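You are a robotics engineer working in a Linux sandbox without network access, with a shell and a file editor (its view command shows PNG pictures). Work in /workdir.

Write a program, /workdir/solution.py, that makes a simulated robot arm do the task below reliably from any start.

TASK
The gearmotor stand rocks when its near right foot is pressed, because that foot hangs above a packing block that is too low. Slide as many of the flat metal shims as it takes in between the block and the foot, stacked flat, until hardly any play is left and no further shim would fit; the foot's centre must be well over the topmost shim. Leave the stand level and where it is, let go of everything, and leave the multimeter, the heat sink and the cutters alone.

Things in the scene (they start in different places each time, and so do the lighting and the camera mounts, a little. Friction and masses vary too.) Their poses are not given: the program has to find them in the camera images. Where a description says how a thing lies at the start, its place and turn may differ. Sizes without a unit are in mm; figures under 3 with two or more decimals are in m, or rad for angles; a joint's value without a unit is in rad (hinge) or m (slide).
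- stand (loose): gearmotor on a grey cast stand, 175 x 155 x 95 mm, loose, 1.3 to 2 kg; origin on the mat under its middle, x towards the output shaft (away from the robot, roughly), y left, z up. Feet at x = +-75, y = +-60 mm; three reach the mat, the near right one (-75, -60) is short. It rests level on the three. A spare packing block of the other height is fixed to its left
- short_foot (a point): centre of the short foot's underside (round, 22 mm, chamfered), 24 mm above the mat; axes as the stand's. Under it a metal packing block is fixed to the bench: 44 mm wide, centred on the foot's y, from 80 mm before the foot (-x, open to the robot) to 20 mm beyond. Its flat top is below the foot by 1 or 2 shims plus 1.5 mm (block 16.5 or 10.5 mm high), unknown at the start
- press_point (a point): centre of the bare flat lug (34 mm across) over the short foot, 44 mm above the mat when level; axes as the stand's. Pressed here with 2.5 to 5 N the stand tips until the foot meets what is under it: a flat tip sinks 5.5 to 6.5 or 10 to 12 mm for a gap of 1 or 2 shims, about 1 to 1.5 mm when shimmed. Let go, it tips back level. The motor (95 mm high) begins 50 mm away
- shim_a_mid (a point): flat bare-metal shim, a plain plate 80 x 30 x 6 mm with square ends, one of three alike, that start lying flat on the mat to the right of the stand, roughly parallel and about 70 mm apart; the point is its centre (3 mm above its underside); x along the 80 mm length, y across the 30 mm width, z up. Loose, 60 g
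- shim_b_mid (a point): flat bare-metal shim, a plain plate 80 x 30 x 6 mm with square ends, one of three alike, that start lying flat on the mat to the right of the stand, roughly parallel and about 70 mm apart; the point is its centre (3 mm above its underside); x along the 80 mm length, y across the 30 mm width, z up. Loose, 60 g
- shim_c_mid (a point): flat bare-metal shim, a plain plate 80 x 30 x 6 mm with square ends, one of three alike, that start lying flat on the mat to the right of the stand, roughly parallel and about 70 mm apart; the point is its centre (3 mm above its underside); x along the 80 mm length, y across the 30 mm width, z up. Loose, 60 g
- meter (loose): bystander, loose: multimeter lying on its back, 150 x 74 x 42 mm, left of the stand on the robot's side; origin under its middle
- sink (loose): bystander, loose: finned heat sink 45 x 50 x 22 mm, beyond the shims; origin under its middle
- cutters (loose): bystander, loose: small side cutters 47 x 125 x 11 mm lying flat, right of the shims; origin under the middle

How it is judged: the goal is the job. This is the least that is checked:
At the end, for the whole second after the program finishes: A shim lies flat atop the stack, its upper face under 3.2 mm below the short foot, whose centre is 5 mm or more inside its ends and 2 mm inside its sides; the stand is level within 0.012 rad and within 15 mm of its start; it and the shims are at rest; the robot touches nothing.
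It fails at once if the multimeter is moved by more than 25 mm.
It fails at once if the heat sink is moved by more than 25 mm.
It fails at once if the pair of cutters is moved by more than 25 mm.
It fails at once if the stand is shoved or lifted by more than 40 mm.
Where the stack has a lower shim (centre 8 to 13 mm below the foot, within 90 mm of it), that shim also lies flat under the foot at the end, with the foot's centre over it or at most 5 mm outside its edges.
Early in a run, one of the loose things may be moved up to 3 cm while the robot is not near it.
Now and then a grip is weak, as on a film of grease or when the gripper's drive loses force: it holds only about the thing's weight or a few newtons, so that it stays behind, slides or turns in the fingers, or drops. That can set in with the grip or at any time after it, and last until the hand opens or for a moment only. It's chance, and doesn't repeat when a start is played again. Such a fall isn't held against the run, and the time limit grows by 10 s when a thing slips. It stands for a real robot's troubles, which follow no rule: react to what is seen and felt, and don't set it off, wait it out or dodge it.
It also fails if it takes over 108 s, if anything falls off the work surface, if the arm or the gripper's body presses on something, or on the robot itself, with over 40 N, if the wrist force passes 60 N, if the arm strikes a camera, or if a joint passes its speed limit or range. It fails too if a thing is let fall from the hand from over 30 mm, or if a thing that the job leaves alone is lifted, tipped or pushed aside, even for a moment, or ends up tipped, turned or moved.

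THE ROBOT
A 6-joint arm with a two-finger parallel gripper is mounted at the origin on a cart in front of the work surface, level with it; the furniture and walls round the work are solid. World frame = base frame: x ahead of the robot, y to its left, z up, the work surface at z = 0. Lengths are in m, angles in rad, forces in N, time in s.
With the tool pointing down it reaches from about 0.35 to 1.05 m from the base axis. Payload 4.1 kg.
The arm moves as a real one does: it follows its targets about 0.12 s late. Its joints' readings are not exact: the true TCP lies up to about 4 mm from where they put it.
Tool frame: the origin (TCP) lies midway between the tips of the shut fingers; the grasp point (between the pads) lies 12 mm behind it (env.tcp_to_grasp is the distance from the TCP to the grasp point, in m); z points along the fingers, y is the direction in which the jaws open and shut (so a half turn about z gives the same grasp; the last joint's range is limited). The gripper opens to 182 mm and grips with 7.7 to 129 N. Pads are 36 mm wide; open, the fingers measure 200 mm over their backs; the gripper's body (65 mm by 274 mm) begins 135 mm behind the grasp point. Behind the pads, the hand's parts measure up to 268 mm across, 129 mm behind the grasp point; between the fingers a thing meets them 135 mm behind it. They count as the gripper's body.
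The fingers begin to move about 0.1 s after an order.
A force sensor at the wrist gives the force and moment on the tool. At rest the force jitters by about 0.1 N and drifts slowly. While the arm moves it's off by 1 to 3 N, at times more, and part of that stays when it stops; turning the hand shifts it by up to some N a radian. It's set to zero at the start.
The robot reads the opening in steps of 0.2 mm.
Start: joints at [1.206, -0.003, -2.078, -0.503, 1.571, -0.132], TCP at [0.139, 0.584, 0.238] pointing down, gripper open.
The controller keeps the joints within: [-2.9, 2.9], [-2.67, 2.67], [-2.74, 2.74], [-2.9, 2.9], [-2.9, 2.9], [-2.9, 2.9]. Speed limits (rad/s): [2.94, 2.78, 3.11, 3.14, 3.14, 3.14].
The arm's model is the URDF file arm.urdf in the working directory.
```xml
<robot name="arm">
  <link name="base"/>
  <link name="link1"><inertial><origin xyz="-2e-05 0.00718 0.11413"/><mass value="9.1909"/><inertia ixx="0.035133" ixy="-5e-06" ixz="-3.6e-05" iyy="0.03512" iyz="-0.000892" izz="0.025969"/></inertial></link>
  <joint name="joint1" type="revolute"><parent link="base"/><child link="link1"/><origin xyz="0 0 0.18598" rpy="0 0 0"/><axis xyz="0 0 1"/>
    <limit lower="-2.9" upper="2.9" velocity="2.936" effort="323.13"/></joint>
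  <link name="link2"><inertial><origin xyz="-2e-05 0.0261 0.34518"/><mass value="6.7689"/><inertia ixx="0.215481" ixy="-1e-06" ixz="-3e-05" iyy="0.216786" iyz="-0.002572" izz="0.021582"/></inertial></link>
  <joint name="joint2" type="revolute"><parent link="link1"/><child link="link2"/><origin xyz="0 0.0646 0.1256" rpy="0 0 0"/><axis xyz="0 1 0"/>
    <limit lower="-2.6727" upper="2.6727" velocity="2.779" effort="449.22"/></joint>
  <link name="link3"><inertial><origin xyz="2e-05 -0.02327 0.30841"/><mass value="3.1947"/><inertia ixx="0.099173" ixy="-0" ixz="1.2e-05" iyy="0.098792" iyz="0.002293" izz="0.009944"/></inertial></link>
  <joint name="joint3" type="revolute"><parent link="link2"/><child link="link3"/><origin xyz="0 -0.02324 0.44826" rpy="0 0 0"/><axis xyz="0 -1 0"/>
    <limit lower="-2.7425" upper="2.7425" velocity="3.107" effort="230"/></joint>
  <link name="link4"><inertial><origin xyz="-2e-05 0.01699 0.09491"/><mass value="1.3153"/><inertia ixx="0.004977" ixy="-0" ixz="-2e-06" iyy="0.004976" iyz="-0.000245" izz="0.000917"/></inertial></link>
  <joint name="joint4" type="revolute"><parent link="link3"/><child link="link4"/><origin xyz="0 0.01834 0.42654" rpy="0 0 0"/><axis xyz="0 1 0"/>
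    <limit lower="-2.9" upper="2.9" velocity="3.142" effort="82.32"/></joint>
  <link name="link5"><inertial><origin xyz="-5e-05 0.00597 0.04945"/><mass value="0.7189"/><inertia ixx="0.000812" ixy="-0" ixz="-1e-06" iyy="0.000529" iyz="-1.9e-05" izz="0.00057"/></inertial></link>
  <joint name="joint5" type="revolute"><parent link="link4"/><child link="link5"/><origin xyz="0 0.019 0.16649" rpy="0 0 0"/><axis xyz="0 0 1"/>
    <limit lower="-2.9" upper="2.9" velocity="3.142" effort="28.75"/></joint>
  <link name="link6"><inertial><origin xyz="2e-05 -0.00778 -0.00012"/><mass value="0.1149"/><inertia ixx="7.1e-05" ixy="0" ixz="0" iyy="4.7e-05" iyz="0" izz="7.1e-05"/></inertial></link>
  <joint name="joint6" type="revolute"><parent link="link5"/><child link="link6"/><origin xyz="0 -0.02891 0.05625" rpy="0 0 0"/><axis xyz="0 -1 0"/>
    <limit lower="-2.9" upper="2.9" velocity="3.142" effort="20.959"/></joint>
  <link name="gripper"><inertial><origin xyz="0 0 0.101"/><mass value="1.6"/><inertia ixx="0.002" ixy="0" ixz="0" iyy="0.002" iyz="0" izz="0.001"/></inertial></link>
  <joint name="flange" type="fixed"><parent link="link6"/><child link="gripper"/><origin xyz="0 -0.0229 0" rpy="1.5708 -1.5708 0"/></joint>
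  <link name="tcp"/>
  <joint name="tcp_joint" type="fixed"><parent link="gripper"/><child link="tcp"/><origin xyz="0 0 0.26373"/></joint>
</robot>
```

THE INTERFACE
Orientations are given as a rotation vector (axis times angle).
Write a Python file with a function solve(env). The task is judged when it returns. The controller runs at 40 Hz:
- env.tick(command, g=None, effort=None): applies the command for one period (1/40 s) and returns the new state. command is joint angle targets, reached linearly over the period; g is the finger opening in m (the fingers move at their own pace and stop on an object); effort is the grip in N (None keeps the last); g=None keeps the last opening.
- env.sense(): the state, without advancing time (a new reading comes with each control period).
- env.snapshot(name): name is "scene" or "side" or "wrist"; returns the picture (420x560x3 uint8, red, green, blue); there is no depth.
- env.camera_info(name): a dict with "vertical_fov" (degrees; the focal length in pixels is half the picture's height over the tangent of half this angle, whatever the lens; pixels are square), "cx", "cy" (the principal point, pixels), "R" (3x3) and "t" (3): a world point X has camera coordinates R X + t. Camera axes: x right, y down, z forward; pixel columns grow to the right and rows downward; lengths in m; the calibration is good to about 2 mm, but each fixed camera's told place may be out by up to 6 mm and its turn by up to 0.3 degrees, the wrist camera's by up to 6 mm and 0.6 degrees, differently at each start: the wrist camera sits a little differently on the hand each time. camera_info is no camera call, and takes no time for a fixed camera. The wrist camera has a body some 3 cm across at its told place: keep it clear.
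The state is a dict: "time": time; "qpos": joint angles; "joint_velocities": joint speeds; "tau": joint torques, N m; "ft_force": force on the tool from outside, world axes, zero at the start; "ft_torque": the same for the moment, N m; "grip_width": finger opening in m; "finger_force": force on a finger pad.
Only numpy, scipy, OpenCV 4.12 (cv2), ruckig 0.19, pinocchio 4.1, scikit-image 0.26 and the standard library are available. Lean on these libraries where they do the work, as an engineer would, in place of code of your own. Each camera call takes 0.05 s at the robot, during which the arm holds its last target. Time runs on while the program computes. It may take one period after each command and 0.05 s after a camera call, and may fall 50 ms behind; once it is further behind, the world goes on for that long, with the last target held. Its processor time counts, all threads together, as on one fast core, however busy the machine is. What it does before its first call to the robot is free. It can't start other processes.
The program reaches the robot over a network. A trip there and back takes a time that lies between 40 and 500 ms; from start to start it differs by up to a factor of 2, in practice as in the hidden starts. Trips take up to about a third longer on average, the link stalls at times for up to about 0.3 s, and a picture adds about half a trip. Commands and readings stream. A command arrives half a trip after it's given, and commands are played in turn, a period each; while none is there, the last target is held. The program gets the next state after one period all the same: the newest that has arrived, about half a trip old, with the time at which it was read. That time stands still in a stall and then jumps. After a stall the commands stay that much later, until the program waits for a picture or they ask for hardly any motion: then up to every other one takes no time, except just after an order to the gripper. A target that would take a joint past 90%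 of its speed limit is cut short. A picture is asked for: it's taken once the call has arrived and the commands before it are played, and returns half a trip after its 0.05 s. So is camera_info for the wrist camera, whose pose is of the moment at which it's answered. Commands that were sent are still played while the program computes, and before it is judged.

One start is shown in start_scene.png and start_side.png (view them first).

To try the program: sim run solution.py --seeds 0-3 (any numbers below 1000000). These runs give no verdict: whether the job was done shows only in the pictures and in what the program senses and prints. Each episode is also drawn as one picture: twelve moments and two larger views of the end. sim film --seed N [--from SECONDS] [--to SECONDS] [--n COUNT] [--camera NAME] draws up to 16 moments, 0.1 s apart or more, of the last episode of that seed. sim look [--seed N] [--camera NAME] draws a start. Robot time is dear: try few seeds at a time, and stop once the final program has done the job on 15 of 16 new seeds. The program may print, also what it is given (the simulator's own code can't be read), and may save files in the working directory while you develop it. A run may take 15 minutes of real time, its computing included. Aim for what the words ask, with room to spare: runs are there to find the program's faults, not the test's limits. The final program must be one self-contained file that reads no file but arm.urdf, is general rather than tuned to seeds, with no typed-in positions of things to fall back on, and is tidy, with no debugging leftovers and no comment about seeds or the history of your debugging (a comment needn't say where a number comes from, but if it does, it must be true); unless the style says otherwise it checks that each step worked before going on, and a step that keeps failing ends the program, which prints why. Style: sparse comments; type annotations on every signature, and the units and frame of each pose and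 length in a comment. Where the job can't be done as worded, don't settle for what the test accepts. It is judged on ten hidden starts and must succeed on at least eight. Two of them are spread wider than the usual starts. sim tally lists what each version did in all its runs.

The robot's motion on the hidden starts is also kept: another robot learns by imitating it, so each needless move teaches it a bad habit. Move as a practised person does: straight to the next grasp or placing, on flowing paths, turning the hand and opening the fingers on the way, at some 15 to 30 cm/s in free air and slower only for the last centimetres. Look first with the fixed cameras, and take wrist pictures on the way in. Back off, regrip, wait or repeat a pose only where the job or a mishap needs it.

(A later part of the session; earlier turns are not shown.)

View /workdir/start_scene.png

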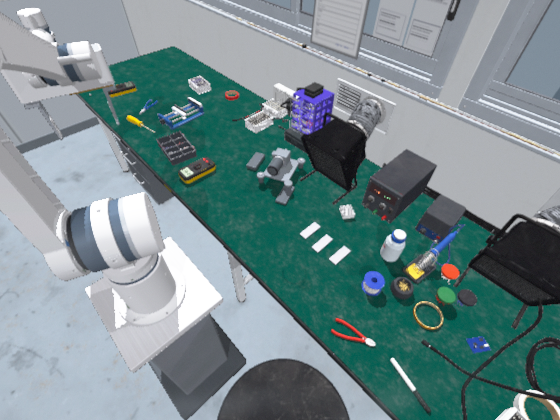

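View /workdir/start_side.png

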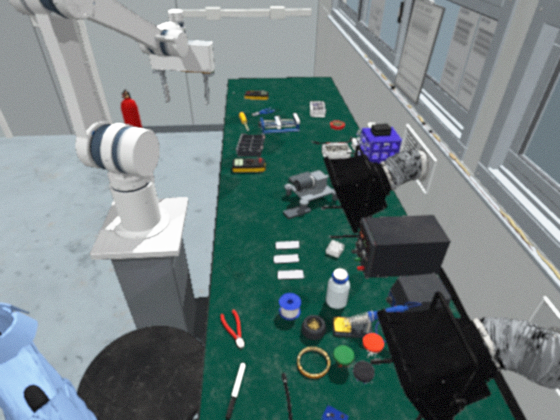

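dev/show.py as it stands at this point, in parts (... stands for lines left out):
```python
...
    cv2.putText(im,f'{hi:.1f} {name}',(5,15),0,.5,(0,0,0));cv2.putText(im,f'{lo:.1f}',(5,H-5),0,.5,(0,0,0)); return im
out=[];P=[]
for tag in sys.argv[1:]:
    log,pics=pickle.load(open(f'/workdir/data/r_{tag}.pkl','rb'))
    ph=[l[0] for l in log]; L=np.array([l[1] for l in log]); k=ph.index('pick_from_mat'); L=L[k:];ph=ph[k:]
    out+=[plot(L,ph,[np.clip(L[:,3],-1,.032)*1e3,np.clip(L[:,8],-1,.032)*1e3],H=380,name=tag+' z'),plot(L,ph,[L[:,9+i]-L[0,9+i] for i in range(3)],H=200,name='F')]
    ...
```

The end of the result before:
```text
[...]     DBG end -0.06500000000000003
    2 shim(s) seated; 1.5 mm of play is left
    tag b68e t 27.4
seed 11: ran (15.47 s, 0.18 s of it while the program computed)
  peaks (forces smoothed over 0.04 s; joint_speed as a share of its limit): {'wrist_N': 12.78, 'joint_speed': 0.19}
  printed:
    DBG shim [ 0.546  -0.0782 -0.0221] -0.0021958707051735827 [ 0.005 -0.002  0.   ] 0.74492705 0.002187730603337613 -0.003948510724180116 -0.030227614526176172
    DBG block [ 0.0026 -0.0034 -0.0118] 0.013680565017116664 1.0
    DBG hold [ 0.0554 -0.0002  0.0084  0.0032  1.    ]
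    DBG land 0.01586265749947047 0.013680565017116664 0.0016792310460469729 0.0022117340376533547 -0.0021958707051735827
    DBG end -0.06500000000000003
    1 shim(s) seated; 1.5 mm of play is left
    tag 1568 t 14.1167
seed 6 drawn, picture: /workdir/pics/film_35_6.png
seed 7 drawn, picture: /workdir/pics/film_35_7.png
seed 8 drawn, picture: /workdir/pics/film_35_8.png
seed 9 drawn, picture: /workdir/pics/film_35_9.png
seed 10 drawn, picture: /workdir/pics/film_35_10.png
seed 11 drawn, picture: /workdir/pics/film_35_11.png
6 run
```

```bash
cd /workdir/dev; python show.py d2a3 d0c3 1568 debb; cat > h.py <<'E'
import sys,glob; sys.path.insert(0,'/workdir')
from util import *
from solution import *
np.set_printoptions(precision=2,suppress=True,linewidth=220)
for tag in ['d2a3','d0c3','1568','4ec8','2423','b68e','debb','4e34']:
    log,pics=pickle.load(open(f'/workdir/data/r_{tag}.pkl','rb'))
    w=[p for p in pics if p['phase']=='carry'][0]
    v=View(w['im'],w['info'],w['cam']); v.red[np.isnan(w['metal'])]=np.nan; v.metal=w['metal']
    p=refine(v,v.metal,block_outline(.002),w['foot'],.008); p=refine(v,v.metal,block_outline(.002),p,.002); p,r=gauge(v,block_outline(.002),p)
    out=[]
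    for ch in ([(-.022,.022),(-.08,.022)],[(-.08,.022),(-.08,-.022)],[(-.08,-.022),(.02,-.022)],[(.02,-.022),(.02,-.004)]):
        o=edges(ch,.0165 if tag in ['d2a3','d0c3','1568','4ec8','2423'] else .0105,0,.002)
        b,sh=fit_edges(v,lambda u:(placed(o.points+u[0]*o.normals,p),placed(o.normals,p*[0,0,1])),np.zeros(1)) if len(o.points)>=12 else (np.zeros(1),0)
        out.append((b[0]*1e3,sh))
    im=cv2.blur(w['im'].astype(float),(15,15)); mat=cv2.erode((np.nan_to_num(v.metal,nan=1)<.9).astype(np.uint8),np.ones((21,21)))>0
    print(tag,round(13.5+r*1e3,1),np.array(out).T.ravel(),'glare',(im[...,0]/im[...,1])[mat].max().round(2))
E
python h.py
```

View /workdir/pics/o2.png

View /workdir/pics/o.png

```text
d2a3 15.4 [-0.42 -0.47  0.04  0.    1.    0.95  0.92  0.  ] glare 0.69
d0c3 14.1 [-0.78 -0.72  0.27  0.    1.    1.    0.9   0.  ] glare 0.7
1568 13.7 [-0.86 -1.14  0.1   0.    1.    1.    1.    0.  ] glare 0.66
4ec8 15.6 [-0.31 -0.16 -0.02  0.    1.    0.86  0.86  0.  ] glare 0.71
2423 14.3 [-0.64 -0.44  0.12  0.    1.    0.91  0.92  0.  ] glare 0.7
b68e 10.3 [-0.04 -0.07  0.04  0.    1.    0.86  0.86  0.  ] glare 0.71
debb 9.2 [-0.35 -0.53  0.15  0.    1.    0.91  0.96  0.  ] glare 0.72
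4e34 10.1 [-0.25 -0.02 -0.04  0.    1.    1.    1.    0.  ] glare 0.64
```

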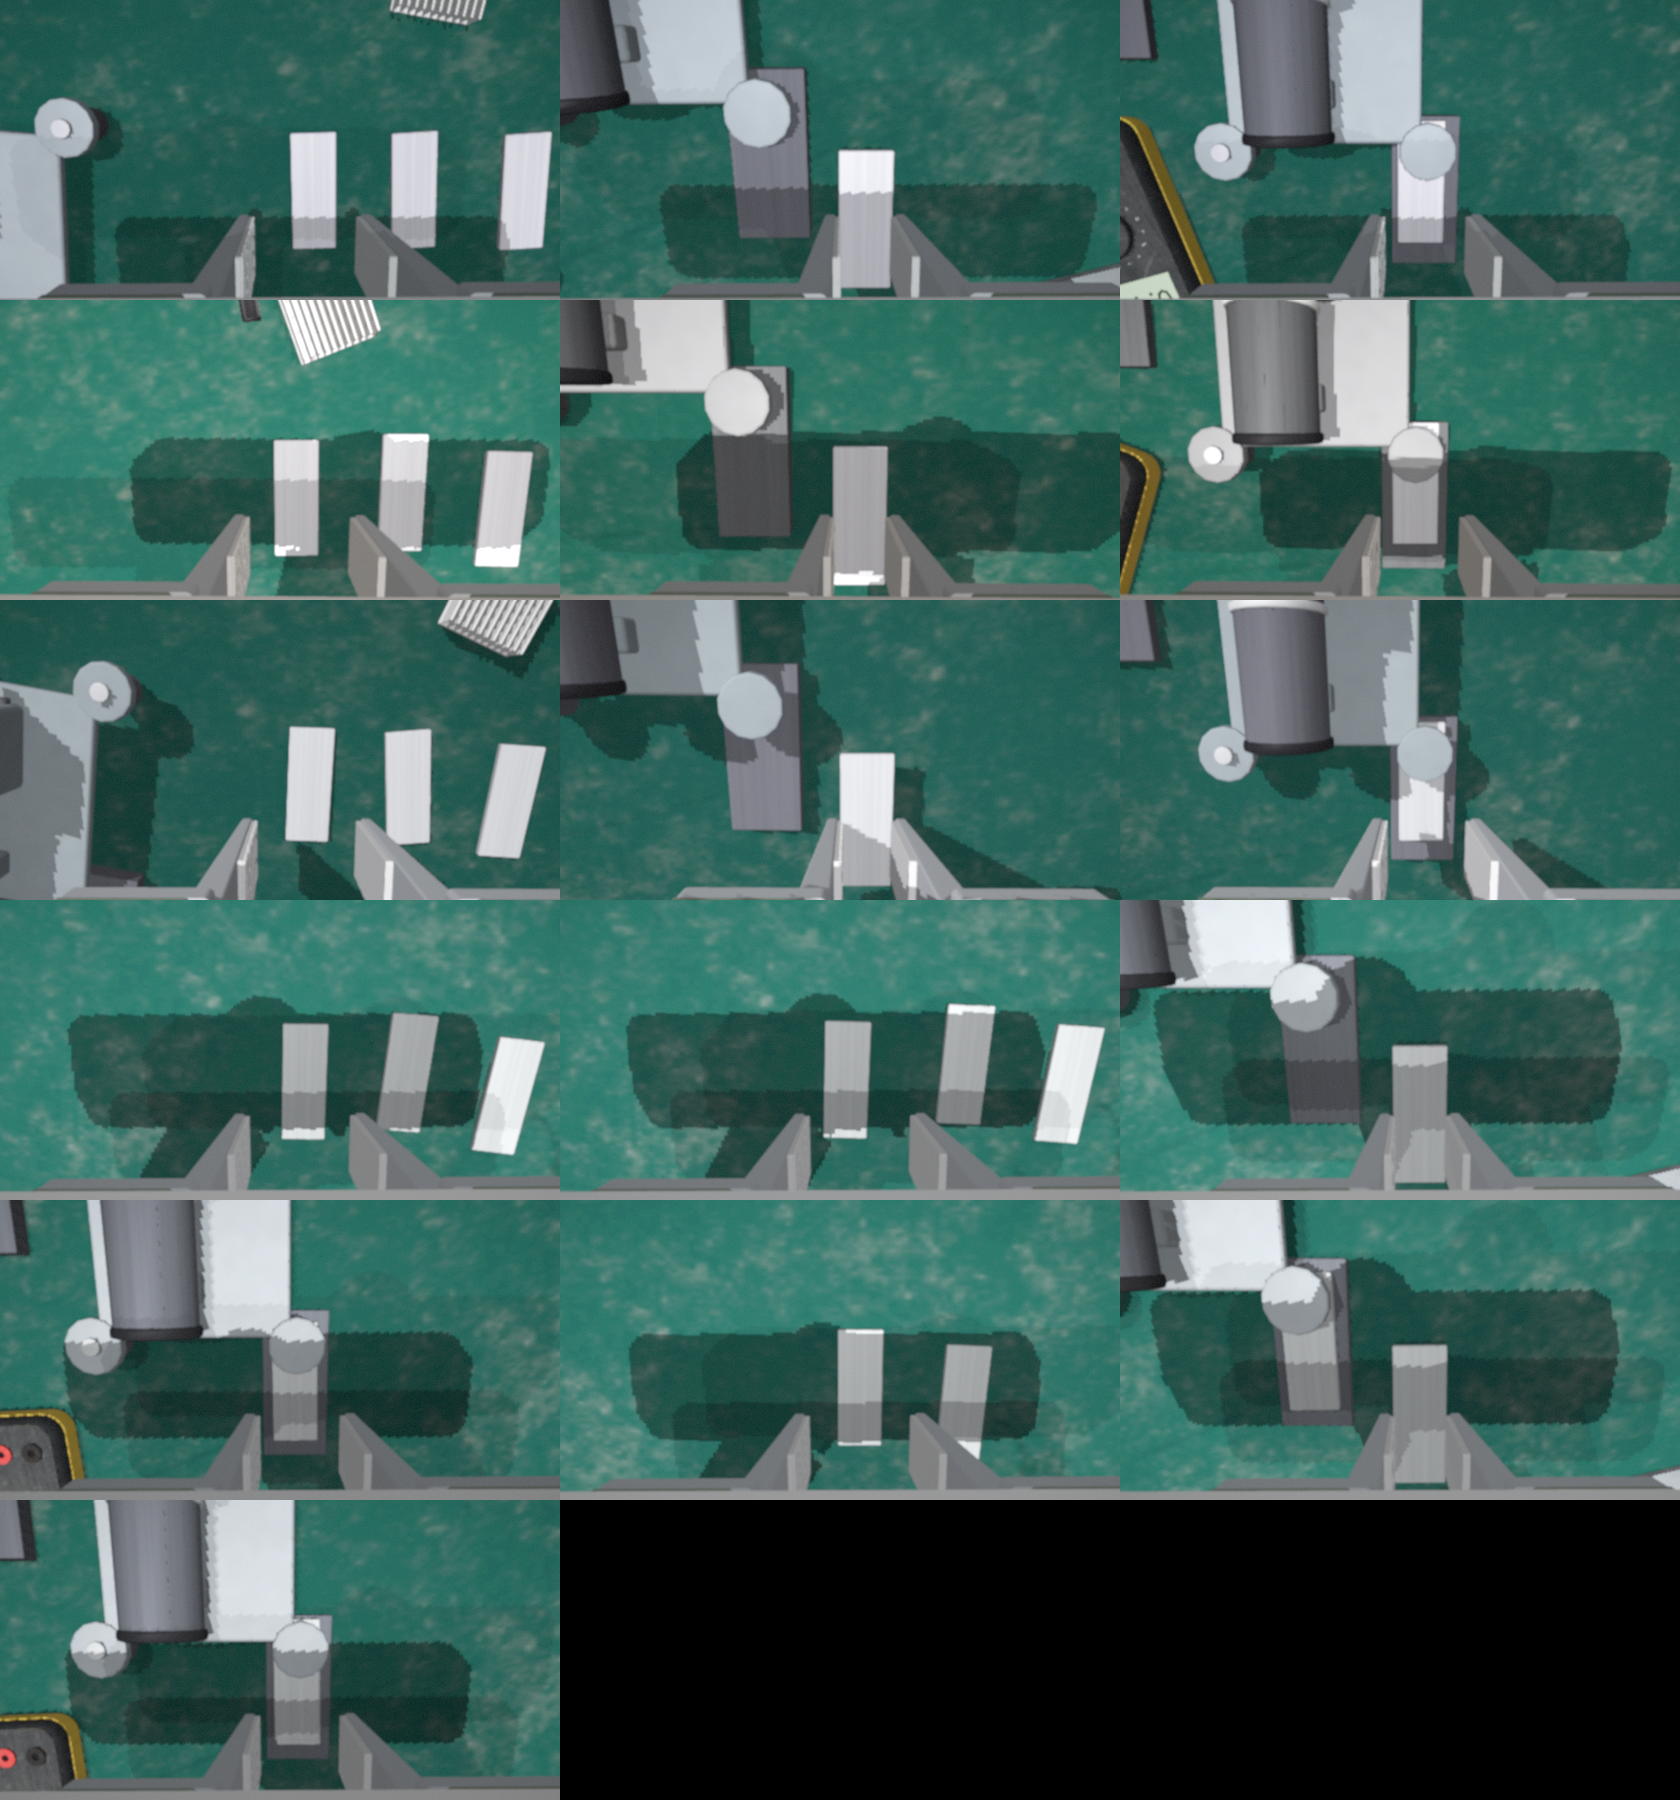

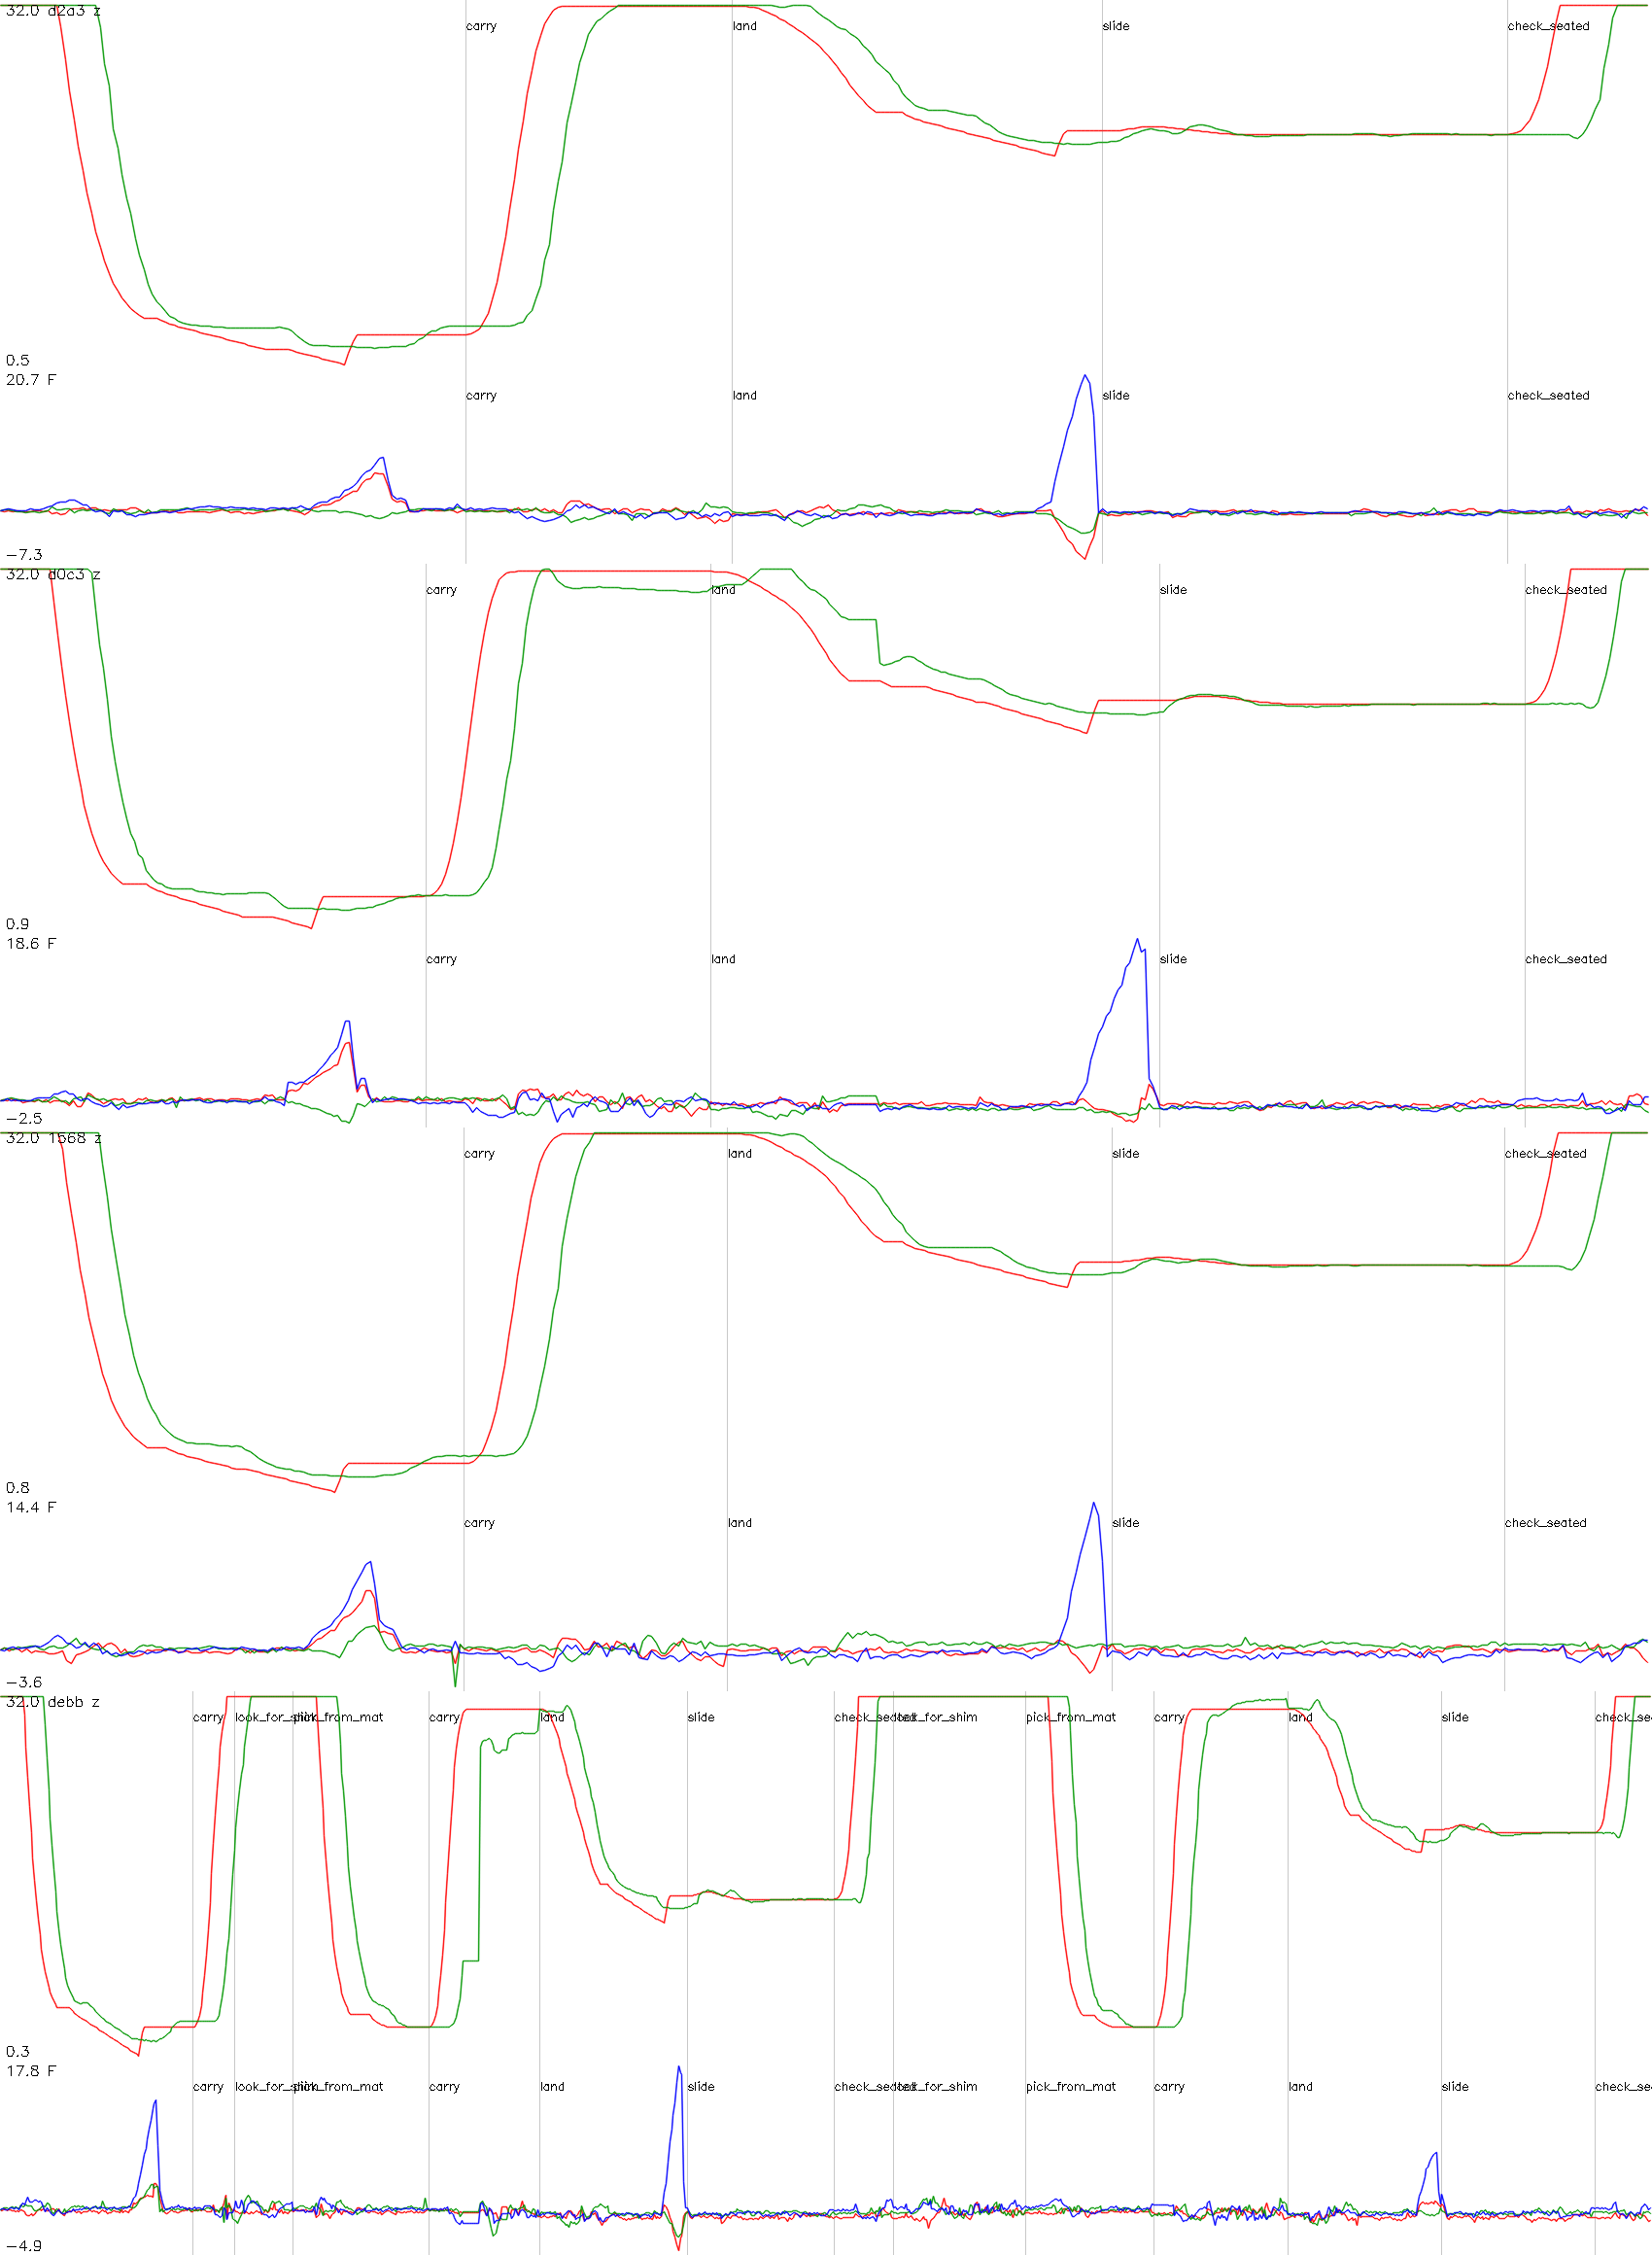

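```bash
cd /workdir; python - <<'E'
import re
s=open('solution.py').read()
def rep(a,b):
    global s
    assert s.count(a)==1,(s.count(a),a); s=s.replace(a,b)
def between(a,b,new):
    global s
    i=s.index(a); j=s.index(b,i); s=s[:i]+new+s[j:]
rep("maxlen=20","maxlen=40"); rep("within the last half second","within the last second")
rep("        start = legs[-1][0]\n","        start, free = legs[-1][0], self.forces[-1][2]\n")
rep("if self.felt()[2] > (2.5 if self.pose[2] < start[2] + 0.001 else 6.0):","if self.forces[-1][2] > free + 6.0 or (self.pose[2] < start[2] + 0.001 and self.felt()[2] > 2.5):")
rep("self.wait(0.4, lambda","self.wait(0.6, lambda")
rep('''        if not self.block_felt:
            self.block = float(np.clip(BLOCK_HEIGHTS.mean() + rise, *BLOCK_HEIGHTS))
''','''        if not self.block_felt:  # if in doubt the higher, which is the safe one to come down on
            self.block = BLOCK_HEIGHTS[int(BLOCK_HEIGHTS.mean() + rise > BLOCK_HEIGHTS[0] + 0.001)]
''')
between("        high = BLOCK_HEIGHTS[1] if","        lowest = base","        near = base + expected + 0.002\n")
between("        grasp, under, back =","    def carry(",'''        grasp, top, back = self.grasp_place(shim), self.stack(), 0.0
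        if self.seated and relative(shim, self.foot)[0] < self.stack_end:  # tipped off the lower shim
            top, back = top - SHIM_THICKNESS, 0.006
        lowest = top if self.block_felt else BLOCK_HEIGHTS[0]
        z = self.reach_down(shifted(grasp, -back), self.mat + top + 0.003, self.mat + lowest + EASE)
        self.take(grasp, lowest if z is None else z - self.mat)

''')
s=re.sub(r'.*print\("DBG.*\n','',s)
rep("        old = self.foot\n","")
rep("(reach, side, droop, yaw), share = fit_edges(view, model, start)","reach, _, droop, _ = fit_edges(view, model, start)")
rep("start: Array) -> tuple[Array, float]:\n    \"\"\"Fits a bright top to sub-pixel edges: its parameters, and the share of its edge points that agree.","start: Array) -> Array:\n    \"\"\"Parameters that fit a bright top to its sub-pixel edges, or `start` if too few are seen.")
rep("return start, 0.0","return start")
between("        result = least_squares(","def gauge(",'''        best = least_squares(lambda p: np.r_[((view.project(model(p)[0][good]) - seen) * outward).sum(axis=1), p - start],
                             best, loss="soft_l1", f_scale=0.2, x_scale="jac", max_nfev=12).x
    return best


''')
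between("    best, _ = fit_edges","    return best[:3]",'''    best = fit_edges(view, lambda p: (placed(outline.points, p) + [0.0, 0.0, p[3]],
                                      placed(outline.normals, p[:3] * [0, 0, 1])), np.r_[place, 0.0])
''')
open('solution.py','w').write(s)
E
cat -n solution.py
```

```text
     1	"""Shim the short foot of the gearmotor stand.
     2	
     3	Lengths are in m, angles in rad, forces in N, times in s.
     4	Hand pose: [x, y, z, yaw, lean], world frame. x, y are the TCP's, z is the fingertips' lowest
     5	    corner's, and lean tips the wrist forwards about the jaws' axis.
     6	Place: [x, y, yaw] of a shim's centre or of the short foot, world frame.
     7	Foot frame: origin on the mat under the short foot, axes as the stand's.
     8	"""
     9	from __future__ import annotations
    10	
    11	from collections import deque
    12	from dataclasses import dataclass
    13	from typing import Any, Callable, Sequence
    14	
    15	import cv2
    16	import numpy as np
    17	import pinocchio as pin
    18	from scipy.optimize import least_squares, minimize
    19	from scipy.spatial.transform import Rotation
    20	
    21	Array = np.ndarray
    22	Leg = tuple[Array, float]  # hand pose to go to, speed in m/s
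    23	
    24	DT = 1 / 40
    25	SHIM_LENGTH, SHIM_WIDTH, SHIM_THICKNESS = 0.080, 0.030, 0.006
    26	BLOCK_NEAR, BLOCK_FAR, BLOCK_SIDE = -0.080, 0.020, 0.022  # foot frame
    27	BLOCK_HEIGHTS = np.array([0.0105, 0.0165])  # above the mat
    28	FOOT_HEIGHT, FOOT_RADIUS = 0.024, 0.011
    29	LUG_HEIGHT, LUG_RADIUS = 0.044, 0.017
    30	PAD_HALF, FINGER_THICKNESS = 0.018, 0.009  # along tool x and tool y
    31	
    32	REACH = 0.055  # from the TCP to a held shim's front end
    33	LOOK_OPENING, GRASP_OPENING, PUSH_OPENING = 0.058, 0.046, 0.014
    34	GRIP_FORCE = 80.0
    35	PASS_HEIGHT, HOVER_HEIGHT, CARRY_HEIGHT = 0.135, 0.055, 0.028  # fingertips above the mat
    36	ASIDE, LANDING = (-0.026, -0.062), -0.021  # held shim's front end, foot frame: (x, y) and x
    37	TOP_DEPTH, LOWER_DEPTH = 0.019, 0.015  # x of a seated shim's front end, foot frame
    38	FLOAT = 0.0007  # a shim slides this far above the stack: about half the play
    39	EASE = 0.001  # the hand backs off this far from a surface it has felt
    40	CREEP, DRIFT = 0.004, 1.35  # feeling for a surface: m/s down, and m back per m down
    41	MAX_MISHAPS = 5
    42	
    43	
    44	class Mishap(Exception):
    45	    """A step went wrong in a way that another try may mend."""
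    46	
    47	
    48	class GiveUp(Exception):
    49	    """The job cannot go on."""
    50	
    51	
    52	def wrap(angle: float, period: float = 2 * np.pi) -> float:
    53	    return (angle + period / 2) % period - period / 2
    54	
    55	
    56	def shifted(place: Array, x: float, y: float = 0.0) -> Array:
    57	    """The place moved by x, y along its own axes."""
    58	    c, s = np.cos(place[2]), np.sin(place[2])
    59	    return place[:3] + [c * x - s * y, s * x + c * y, 0.0]
    60	
    61	
    62	def relative(place: Array, frame: Array) -> Array:
    63	    """The place as [x, y, yaw] in the frame of another place."""
    64	    return shifted(np.array([0.0, 0.0, -frame[2]]), *(place[:2] - frame[:2])) + [0.0, 0.0, place[2]]
    65	
    66	
    67	def hand(place: Array, z: float, lean: float) -> Array:
    68	    return np.array([place[0], place[1], z, place[2], lean])
    69	
    70	
    71	# ---------------------------------------------------------------- motion
    72	
    73	class FrictionOffset:
    74	    """Target offsets that make the servos of joints 1 to 4 supply their friction and inertia at once.
    75	
    76	    Without them a joint that reverses sticks for half a second, and the fingertips stray by millimetres.
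    77	    The figures were fitted to logged torques (N m, rad, s).
    78	    """
    79	
    80	    KP, KD = np.array([7000.0, 6750.0, 3900.0, 1200.0]), np.array([580.0, 540.0, 240.0, 39.0])
    81	    KI = 4.0 * KP
    82	    DRY, VISCOUS = np.array([29.8, 24.0, 18.0, 5.8]), np.array([36.0, 31.0, 18.0, 2.0])
    83	    INERTIA = np.array([10.0, 14.0, 6.0, 0.4])
    84	
    85	    def __init__(self) -> None:
    86	        self.direction, self.speed, self.integral, self.offset = np.zeros((4, 4))
    87	
    88	    def update(self, change: Array) -> Array:
    89	        """Offsets for a period in which the joints' targets move by `change`."""
    90	        speed = change[:4] / DT
    91	        self.direction = np.clip(self.direction + change[:4] / 0.0003, -1.0, 1.0)
    92	        torque = self.DRY * self.direction + self.VISCOUS * speed + self.INERTIA * np.clip((speed - self.speed) / DT, -2, 2)
    93	        self.offset = ((torque - self.KI * self.integral + self.KD * self.offset / DT)
    94	                       / (self.KP + self.KI * DT + self.KD / DT))
    95	        self.integral, self.speed = self.integral + self.offset * DT, speed
    96	        return np.r_[self.offset, 0.0, 0.0]
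    97	
    98	
    99	class Arm:
   100	    """Smooth Cartesian moves, guarded by the wrist force."""
   101	
   102	    JOINT_RANGE = np.array([2.9, 2.67, 2.74, 2.9, 2.9, 2.9]) - 0.005
   103	    CONTACT_STIFFNESS = 70e3  # N/m
   104	    LEAD = 0.002  # the most a feeling hand's target gets below its last reading, if the link stalls
   105	
   106	    def __init__(self, env: Any) -> None:
   107	        self.env = env
   108	        self.model = pin.buildModelFromUrdf("arm.urdf")
   109	        self.data = self.model.createData()
   110	        self.tcp = self.model.getFrameId("tcp")
   111	        self.state = env.sense()
   112	        self.q = np.array(self.state["qpos"])
   113	        start = self.forward(self.q)
   114	        self.pose = np.array([*start[:3, 3], np.arctan2(start[1, 0], start[0, 0]), 0.0])
   115	        self.friction = FrictionOffset()
   116	        self.forces: deque[Array] = deque([self.state["ft_force"]], maxlen=40)
   117	        self.opening: float | None = None
   118	        self.effort = GRIP_FORCE
   119	        self.holding = False
   120	        self.let_go_at: Array | None = None  # world place of the TCP where it last parted with a shim
   121	
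   122	    def forward(self, q: Array) -> Array:
   123	        """Tool frame in the world, 4x4."""
   124	        pin.framesForwardKinematics(self.model, self.data, q)
   125	        return self.data.oMf[self.tcp].homogeneous.copy()
   126	
   127	    def inverse(self, pose: Array) -> Array:
   128	        position = pose[:3] + [0.0, 0.0, PAD_HALF * np.sin(pose[4])]
   129	        rotation = Rotation.from_euler("ZYX", [pose[3], pose[4], np.pi]).as_matrix()
   130	        q = self.q.copy()
   131	        for _ in range(40):
   132	            now = self.forward(q)
   133	            error = np.r_[position - now[:3, 3], pin.log3(rotation @ now[:3, :3].T)]
   134	            if np.abs(error).max() < 1e-6:
   135	                return q
   136	            step = np.linalg.solve(pin.computeFrameJacobian(
   137	                self.model, self.data, q, self.tcp, pin.LOCAL_WORLD_ALIGNED), error)
   138	            q += step / max(1.0, np.abs(step).max() / 0.2)
   139	        raise GiveUp(f"the hand pose {pose.round(3)} is out of reach")
   140	
   141	    def lean_for(self, *places: Array) -> float:
   142	        """The least lean that keeps the elbow within its range with the hand low at these places."""
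   143	        for lean in np.arange(0.0, 0.36, 0.02):
   144	            if all(self.inverse(hand(p, 0.005, lean))[2] > 0.025 - self.JOINT_RANGE[2] for p in places):
   145	                break
   146	        return float(lean)
   147	
   148	    def height(self) -> float:
   149	        """World z of the fingertips, as the joints read."""
   150	        tool = self.forward(self.state["qpos"])
   151	        return tool[2, 3] - PAD_HALF * abs(tool[2, 0])
   152	
   153	    def place(self) -> Array:
   154	        """World place of the TCP, as the joints read."""
   155	        return np.r_[self.forward(self.state["qpos"])[:2, 3], self.pose[3]]
   156	
   157	    def felt(self) -> Array:
   158	        """How the wrist force has changed within the last second, world axes."""
   159	        return self.forces[-1] - np.median(self.forces, axis=0)
   160	
   161	    def tick(self, pose: Array) -> None:
   162	        q = self.inverse(pose)
   163	        target = np.clip(q + self.friction.update(q - self.q), -self.JOINT_RANGE, self.JOINT_RANGE)
   164	        self.pose, self.q = pose, q
   165	        self.state = self.env.tick(target, self.opening, self.effort)
   166	        self.forces.append(self.state["ft_force"])
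   167	
   168	    def wait(self, seconds: float, until: Callable[[], bool] = lambda: False) -> bool:
   169	        for _ in range(round(seconds / DT)):
   170	            self.tick(self.pose)
   171	            if until():
   172	                return True
   173	        return False
   174	
   175	    def plan(self, legs: Sequence[Leg], blend: float) -> Array:
   176	        """Hand poses, one a period. Long legs arc round the base; corners are rounded over `blend` s."""
   177	        poses, times = [self.pose], [0.0]
   178	        for goal, speed in legs:
   179	            start = poses[-1]
   180	            span = np.linalg.norm(goal[:2] - start[:2])
   181	            steps = np.linspace(start, goal, 13 if span > 0.12 else 2)
   182	            a, b = complex(*start[:2]), complex(*goal[:2])
   183	            arc = a * (b / a) ** np.linspace(0.0, 1.0, len(steps))
   184	            steps[:, 0], steps[:, 1] = arc.real, arc.imag
   185	            for step in steps[1:]:
   186	                change = step - poses[-1]
   187	                times.append(times[-1] + max(np.linalg.norm(change[:3]) / speed,
   188	                                             np.abs(change[3:]).max() / 1.0, 1e-6))
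   189	                poses.append(step)
   190	        window = np.hanning(round(blend / DT) + 2)[1:-1]
   191	        clock = np.arange(2 - len(window), np.ceil(times[-1] / DT) + len(window)) * DT
   192	        return np.column_stack([np.convolve(np.interp(clock, times, column), window / window.sum(), "valid")
   193	                                for column in np.array(poses).T])
   194	
   195	    def step(self, pose: Array) -> None:
   196	        """One period of a move, which brakes and rises if the fingers lose their shim."""
   197	        change = pose - self.pose
   198	        self.tick(pose)
   199	        if self.holding and self.state["grip_width"] < SHIM_WIDTH - 0.004:
   200	            self.let_go()
   201	            for share in (0.8, 0.6, 0.4, 0.2):
   202	                self.tick(self.pose + share * change * [1, 1, 0, 1, 1] + [0.0, 0.0, 0.0015, 0.0, 0.0])
   203	            raise Mishap("the shim slipped out of the fingers")
   204	
   205	    def move(self, *legs: Leg, blend: float = 0.4, until: Callable[[], bool] = lambda: False) -> bool:
   206	        """Follows the legs; True if `until` cut them short."""
   207	        for pose in self.plan(legs, blend):
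   208	            self.step(pose)
   209	            if until():
   210	                return True
   211	        return False
   212	
   213	    def touch_down(self, *legs: Leg, lowest: float) -> float | None:
   214	        """Follows the legs, then feels its way down as far as world z `lowest`.
   215	
   216	        Returns the fingertips' world z where they met something, and eases off from there. The hand
   217	        drifts back as it feels: pressed straight down, the arm wedges and is six times as stiff.
   218	        """
   219	        start, free = legs[-1][0], self.forces[-1][2]
   220	        end = hand(shifted(start[[0, 1, 3]], -DRIFT * (start[2] - lowest)), lowest, start[4])
   221	        path = deque(self.plan([*legs, (end, CREEP * np.hypot(1.0, DRIFT))], 0.4))
   222	        for _ in range(len(path) + 120):
   223	            ahead = not path or path[0][2] < min(start[2], self.height() - self.LEAD)
   224	            self.step(self.pose if ahead else path.popleft())
   225	            if self.forces[-1][2] > free + 6.0 or (self.pose[2] < start[2] + 0.001 and self.felt()[2] > 2.5):
   226	                return self.ease_off()
   227	            if not path and self.height() < lowest + 0.0005:
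   228	                break
   229	        return None
   230	
   231	    def ease_off(self) -> float:
   232	        """Unloads a contact just felt: the fingertips' world z at which it bears."""
   233	        free = np.median(self.forces, axis=0)[2]
   234	        z = self.height() + self.felt()[2] / self.CONTACT_STIFFNESS
   235	        clear = z + EASE
   236	        for _ in range(round(0.8 / DT)):
   237	            z = min(z, self.height() + 0.0004)  # a weakly held shim gives way in the fingers
   238	            if self.state["ft_force"][2] < free + 1.5:
   239	                break
   240	            self.tick(self.at(min(clear, self.pose[2] + 0.001)))
   241	        return z
   242	
   243	    def at(self, z: float) -> Array:
   244	        """The present hand pose at another world z."""
   245	        return np.r_[self.pose[:2], z, self.pose[3:]]
   246	
   247	    def grip(self) -> float:
   248	        """Closes on a shim: world z of the fingertips as they take it."""
   249	        self.opening, self.effort = 0.0, GRIP_FORCE
   250	        self.wait(1.5, lambda: self.state["grip_width"] < SHIM_WIDTH + 0.002)
   251	        z = self.height()
   252	        firm = self.wait(0.6, lambda: self.state["finger_force"] > 0.4 * GRIP_FORCE)
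   253	        if not firm or abs(self.state["grip_width"] - SHIM_WIDTH) > 0.002:
   254	            self.release()
   255	            raise Mishap("the fingers got no firm hold of the shim")
   256	        self.holding = True
   257	        return z
   258	
   259	    def let_go(self) -> None:
   260	        self.holding, self.let_go_at = False, self.place()
   261	
   262	    def release(self) -> None:
   263	        self.let_go()
   264	        self.opening = GRASP_OPENING
   265	        self.wait(1.0, lambda: self.state["grip_width"] > SHIM_WIDTH + 0.003)
   266	
   267	
   268	# ---------------------------------------------------------------- vision
   269	
   270	@dataclass
   271	class Outline:
   272	    """Points on the edges of a thing's flat tops, in its own frame."""
   273	    points: Array  # n x 3
   274	    normals: Array  # n x 3, outward
   275	    bottoms: Array  # n, z of the lower edge of the face under each point
   276	
   277	    def __add__(self, other: Outline) -> Outline:
   278	        return Outline(np.r_[self.points, other.points], np.r_[self.normals, other.normals],
   279	                       np.r_[self.bottoms, other.bottoms])
   280	
   281	
   282	def edges(corners: Sequence[Sequence[float]], top: float, bottom: float, spacing: float) -> Outline:
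   283	    """Outline along a chain of (x, y) corners that runs anticlockwise round the thing."""
   284	    points, normals = [], []
   285	    for a, b in zip(np.array(corners[:-1]), np.array(corners[1:])):
   286	        length = np.linalg.norm(b - a)
   287	        count = max(1, round(length / spacing))
   288	        points += [[*(a + (b - a) * (i + 0.5) / count), top] for i in range(count)]
   289	        normals += [[(b - a)[1] / length, (a - b)[0] / length, 0.0]] * count
< truncated lines 290-594 >
...EIGHT:  # coming from the start: stay high until past the motor
   595	            over = self.foot[:2] * np.linalg.norm(place[:2]) / np.linalg.norm(self.foot[:2])
   596	            legs.append((hand(np.r_[over, place[2] + 0.3], PASS_HEIGHT, lean), 0.3))
   597	        elif arm.pose[2] < HOVER_HEIGHT - 0.015:
   598	            legs.append((arm.at(HOVER_HEIGHT - 0.005), 0.12))
   599	        arm.opening = LOOK_OPENING
   600	        arm.move(*legs, (hand(place, HOVER_HEIGHT, max(lean, arm.lean_for(place))), 0.28), blend=0.55)
   601	        return self.eyes.wrist()
   602	
   603	    def free_shim(self, view: View, around: Array) -> Array:
   604	        """Of the shims in the picture, the one nearest the block that has room for the fingers."""
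   605	        turns, cell = np.arange(-1.5, 1.6, 0.1), 0.003
   606	        scores = search(view, view.metal, shim_outline(0.01), around, (0.06, 0.12), turns, cell)
   607	        seen = sorted((refine(view, view.metal, shim_outline(0.004), place, cell)
   608	                       for place in peaks(scores, around, turns, cell, 0.55, 3)), key=self.distance)
   609	        beside = np.mgrid[-0.02:0.021:0.004, 0.020:0.036:0.003, 0:1].reshape(3, -1).T
   610	        beside = np.r_[beside, beside * [1, -1, 1]]
   611	        for i, shim in enumerate(seen):
   612	            crowded = (view.sample(view.metal, placed(beside, self.grasp_place(shim))[None]) > 0.9).mean() > 0.08
   613	            if not crowded and self.on_open_mat(shim):
   614	                self.shims = seen[i + 1:] + [p for p in self.shims
   615	                                             if all(np.linalg.norm(p[:2] - q[:2]) > 0.04 for q in seen)]
   616	                return shim
   617	        raise Mishap("no shim lies free here")
   618	
   619	    def look_for_shim(self) -> Array:
   620	        """Hovers over the loose shim nearest the block: its exact place."""
   621	        self.shims = sorted(self.shims or self.shims_on_mat(self.eyes.fixed()), key=self.distance)
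   622	        if not self.shims:
   623	            raise GiveUp("no loose shim is to be seen")
   624	        shim = self.shims.pop(0)
   625	        for _ in range(2):  # a second look only if it lay elsewhere, partly hidden by the hand
   626	            grasp = self.grasp_place(shim)
   627	            view = self.hover(shifted(grasp, -0.008), self.grasp_lean(grasp))
   628	            shim = self.free_shim(view, shifted(grasp, 0.025))
   629	            x, y, yaw = relative(self.grasp_place(shim), grasp)
   630	            if x > -0.013 and abs(y) < 0.015 and abs(yaw) < 0.3:
   631	                break
   632	        shim, rise = gauge(view, shim_outline(0.002), shim)
   633	        if not self.mat_felt:
   634	            self.eyes.mat_level += rise
   635	        return shim
   636	
   637	    def reach_down(self, grasp: Array, near: float, lowest: float) -> float | None:
   638	        """Lowers the open fingers round a shim, feeling from world z `near` on: z of what they meet."""
   639	        start, lean = shifted(grasp, DRIFT * min(near - lowest, 0.003)), self.grasp_lean(grasp)
   640	        self.arm.opening = GRASP_OPENING
   641	        return self.arm.touch_down((hand(start, near + 0.020, lean), 0.15), (hand(start, near + 0.004, lean), 0.08),
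   642	                                   (hand(start, near, lean), 0.02), lowest=lowest)
   643	
   644	    def take(self, grasp: Array, under: float) -> None:
   645	        """Grips the shim whose usual TCP place is `grasp`, and which lies `under` above the mat."""
   646	        z = self.arm.grip()
   647	        self.hold = Hold(z, under, self.arm.pose[4], REACH - relative(self.arm.place(), grasp)[0])
   648	
   649	    def pick_from_mat(self) -> None:
   650	        grasp = self.grasp_place(self.look_for_shim())
   651	        if self.mat_felt:
   652	            self.reach_down(grasp, self.mat + 0.002, self.mat + EASE)
   653	        elif (z := self.reach_down(grasp, 0.0045, -0.007)) is None:
   654	            raise GiveUp("the fingertips do not feel the mat")
   655	        else:
   656	            self.mat = z
   657	        self.mat_felt = False  # to be felt anew if the grip fails
   658	        self.take(grasp, 0.0)
   659	        self.mat_felt = True
   660	
   661	    def pick_from_block(self) -> None:
   662	        shim, self.stray = self.stray, None
   663	        grasp, top, back = self.grasp_place(shim), self.stack(), 0.0
   664	        if self.seated and relative(shim, self.foot)[0] < self.stack_end:  # tipped off the lower shim
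   665	            top, back = top - SHIM_THICKNESS, 0.006
   666	        lowest = top if self.block_felt else BLOCK_HEIGHTS[0]
   667	        z = self.reach_down(shifted(grasp, -back), self.mat + top + 0.003, self.mat + lowest + EASE)
   668	        self.take(grasp, lowest if z is None else z - self.mat)
   669	
   670	    def carry(self) -> None:
   671	        """Brings the shim beside the block, and looks at both."""
   672	        arm, hold = self.arm, self.hold
   673	        z = hold.z - hold.under + CARRY_HEIGHT + hold.under / 2
   674	        arm.move((arm.at(z), 0.12), (self.aside(z), 0.25))
   675	        view, turns, cell = self.eyes.wrist(), np.arange(-0.15, 0.16, 0.05), 0.002
   676	        scores = search(view, view.metal, block_outline(0.008), self.foot, (0.04, 0.036), turns, cell)
   677	        found = peaks(scores, self.foot, turns, cell, 0.35, 1)
   678	        if not found:
   679	            raise Mishap("the block is not to be seen")
   680	        self.foot, rise = gauge(view, block_outline(0.002), refine(view, view.metal, block_outline(0.004), found[0], cell))
   681	        if not self.block_felt:  # if in doubt the higher, which is the safe one to come down on
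   682	            self.block = BLOCK_HEIGHTS[int(BLOCK_HEIGHTS.mean() + rise > BLOCK_HEIGHTS[0] + 0.001)]
   683	        self.check_hold(view)
   684	
   685	    def check_hold(self, view: View) -> None:
   686	        """Measures how far the shim reaches out of the fingers, and that it has not turned in them."""
   687	        hold, half = self.hold, SHIM_WIDTH / 2
   688	        outline = edges([(-0.030, -half), (0.0, -half), (0.0, half), (-0.030, half)], 0.0, 0.0, 0.0015)
   689	        tool = self.arm.forward(self.arm.state["qpos"])
   690	        turn = tool[:3, :3] @ Rotation.from_euler("YX", [hold.lean, np.pi]).as_matrix().T
   691	        top = hold.under + SHIM_THICKNESS + self.eyes.mat_level - hold.z - PAD_HALF * np.sin(hold.lean)  # over the TCP
   692	        origin = tool[:3, 3] - [0.0, 0.0, self.eyes.mat_level]
   693	
   694	        def model(p: Array) -> tuple[Array, Array]:  # p: reach, sideways shift, droop, yaw
   695	            points = placed(outline.points + [p[0], p[1], 0.0], np.array([0.0, 0.0, p[3]]), p[2]) + [0.0, 0.0, top]
   696	            return points @ turn.T + origin, outline.normals @ turn.T
   697	
   698	        start = max((np.array([hold.reach + slip, side, 0.0, 0.0])
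   699	                     for slip in np.arange(-0.016, 0.017, 0.002) for side in (-0.002, 0.0, 0.002)),
   700	                    key=lambda p: view.contrast(view.metal, *model(p), [0.001, 0.002, 0.003]).mean()
   701	                    - 3 * abs(p[0] - hold.reach))
   702	        reach, _, droop, _ = fit_edges(view, model, start)
   703	        if abs(droop) > 0.12 or not -0.005 < reach - REACH < 0.012:
   704	            raise Mishap("the shim has shifted in the fingers")
   705	        hold.reach = reach
   706	
   707	    def land(self) -> float:
   708	        """Sets the shim down on the stack before the foot: world z of the fingertips there."""
   709	        base, expected = self.hold.z - self.hold.under, self.block + self.seated * SHIM_THICKNESS
   710	        near = base + expected + 0.002
   711	        lowest = base + (expected - 0.0012 if self.seated else BLOCK_HEIGHTS[0] - 0.003)
   712	        z = self.arm.touch_down((self.on_axis(LANDING - 0.003, near + 0.006), 0.15),
   713	                                (self.on_axis(LANDING, near), 0.025), lowest=lowest)
   714	        if z is None:
   715	            raise Mishap("the shim did not come to bear on the stack")
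   716	        felt = z - base
   717	        if self.seated:
   718	            if abs(felt - expected) > 0.0012:
   719	                raise Mishap("the shim met the lower one at the wrong height")
   720	        elif np.abs(BLOCK_HEIGHTS - felt).min() > 0.0015 or (felt - expected > 0.004 and not self.block_doubted):
   721	            self.block_doubted = True
   722	            raise Mishap("the shim met the block at the wrong height")
   723	        else:
   724	            self.block, self.block_felt = felt, True
   725	        return z
   726	
   727	    def depth(self) -> float:
   728	        """x (foot frame) for the next shim's front end: a lower one stays back, to carry the upper one's landing."""
   729	        return LOWER_DEPTH if self.room_for(2) else TOP_DEPTH
   730	
   731	    def advance(self, *legs: Leg) -> bool:
   732	        """Follows legs along the block; False if something resists."""
   733	        arm = self.arm
   734	        free, ahead = arm.state["ft_force"], np.array([np.cos(self.foot[2]), np.sin(self.foot[2]), 0.0])
   735	        return not arm.move(*legs, blend=0.3, until=lambda: (free - arm.state["ft_force"]) @ ahead > 5.0)
   736	
   737	    def slide(self, z: float) -> None:
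   738	        """Floats the shim in under the foot from where it bears (fingertips at world z), and lets go."""
   739	        arm = self.arm
   740	        front = relative(arm.pose[[0, 1, 3]], self.foot)[0] + self.hold.reach
   741	        if not self.advance((self.on_axis(front + 0.003, z + EASE + 0.0005), 0.02),
   742	                            (self.on_axis(-0.014, z + FLOAT), 0.02), (self.on_axis(-0.006, z + FLOAT), 0.02),
   743	                            (self.on_axis(self.depth(), z + FLOAT), 0.045)):
   744	            arm.move((self.on_axis(ASIDE[0], z + FLOAT), 0.04), blend=0.3)
   745	            raise Mishap("the shim caught on the way in")
   746	        arm.wait(0.075)
   747	        arm.release()
   748	
   749	    def push_home(self, end: float) -> None:
   750	        """Nudges a shim that stayed behind on the stack by its near end, which is at x = `end` (foot frame)."""
   751	        arm, z = self.arm, self.mat + self.stack() + 0.002
   752	        behind = shifted(self.foot, end - PAD_HALF - 0.004)
   753	        lean, home = arm.lean_for(behind), self.depth() - SHIM_LENGTH - PAD_HALF
   754	        arm.opening = PUSH_OPENING
   755	        if arm.touch_down((hand(behind, z + 0.020, lean), 0.12), (hand(behind, z + 0.006, lean), 0.05),
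   756	                          lowest=z) is not None:
   757	            raise Mishap("the fingertips came down on the shim")
   758	        pushed = self.advance((hand(shifted(self.foot, home), z, lean), 0.02))
   759	        arm.move((hand(shifted(arm.pose[[0, 1, 3]], -0.006), z + 0.002, lean), 0.03), blend=0.3)
   760	        arm.opening = GRASP_OPENING
   761	        if not pushed:
   762	            raise Mishap("the shim will not go further in")
   763	
   764	    def is_seated(self, end: float) -> bool:
   765	        """Whether the newest shim is well under the foot, with the stack reaching back to x = `end`."""
   766	        return end > (self.stack_end - 0.0035 if self.seated else FOOT_RADIUS - SHIM_LENGTH - 0.003)
   767	
   768	    def check_seated(self) -> None:
   769	        """Lifts the hand clear and looks how far in the shim lies."""
   770	        arm = self.arm
   771	        arm.move((arm.at(arm.pose[2] + 0.012), 0.08),
   772	                 (hand(shifted(self.foot, -0.055), HOVER_HEIGHT + 0.005, self.hold.lean), 0.15))
   773	        end = stack_end(self.eyes.wrist(), self.foot, self.stack() + SHIM_THICKNESS)
   774	        if end is None or not self.is_seated(end):
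   775	            raise Mishap("the shim stayed behind on the stack")
   776	        self.seated, self.stack_end, arm.let_go_at = self.seated + 1, end, None
   777	
   778	    def seat_one(self) -> None:
   779	        if self.stray is None:
   780	            self.pick_from_mat()
   781	        else:
   782	            self.pick_from_block()
   783	        self.carry()
   784	        self.slide(self.land())
   785	        self.check_seated()
   786	
   787	    def lay_aside(self) -> None:
   788	        arm = self.arm
   789	        z = max(self.mat + CARRY_HEIGHT, arm.pose[2])
   790	        arm.move((arm.at(z), 0.08), (self.aside(z), 0.15))
   791	        arm.effort = 10.0  # so that the mat turns the shim flat
   792	        arm.touch_down((self.aside(self.mat + 0.006), 0.05), lowest=self.mat + 0.003)
   793	        arm.release()
   794	
   795	    def recover(self) -> None:
   796	        """Empties the hand and finds out where the shim has got to."""
   797	        arm = self.arm
   798	        if arm.holding:
   799	            self.lay_aside()
   800	        if arm.let_go_at is None:
   801	            return
   802	        shim = shifted(arm.let_go_at, REACH - SHIM_LENGTH / 2)
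   803	        if self.distance(shim) < 0.055:
   804	            view = self.hover(shifted(self.foot, -0.095), 0.0)
   805	            end = stack_end(view, self.foot, self.stack() + SHIM_THICKNESS)
   806	            if self.block_felt and end and not self.is_seated(end) and end + SHIM_LENGTH > LANDING:
   807	                self.push_home(end)
   808	                return self.check_seated()
   809	            found = find_stray(view, self.foot, self.stack(), self.stack_end)
   810	            if found is not None and abs(relative(found, self.foot)[1]) < BLOCK_SIDE + 0.012:
   811	                self.stray = found
   812	            shim = shifted(self.foot, -0.06, ASIDE[1]) if found is None else found
   813	        if self.stray is None:
   814	            self.shims.append(shim)
   815	        arm.let_go_at = None
   816	
   817	    def run(self) -> None:
   818	        mishaps, pending = 0, False
   819	        while self.room_for(1):
   820	            try:
   821	                if pending:
   822	                    self.recover()
   823	                else:
   824	                    self.seat_one()
   825	                pending = False
   826	            except Mishap as mishap:
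   827	                mishaps, pending = mishaps + 1, True
   828	                print(f"mishap: {mishap}")
   829	                if mishaps > MAX_MISHAPS:
   830	                    raise GiveUp(f"too many mishaps; the last: {mishap}") from mishap
   831	        print(f"{self.seated} shim(s) seated; {(FOOT_HEIGHT - self.stack()) * 1000:.1f} mm of play is left")
   832	
   833	
   834	def solve(env: Any) -> None:
   835	    cv2.setNumThreads(1)
   836	    try:
   837	        Job(env).run()
   838	    except GiveUp as reason:
   839	        print(f"stopped: {reason}")
```

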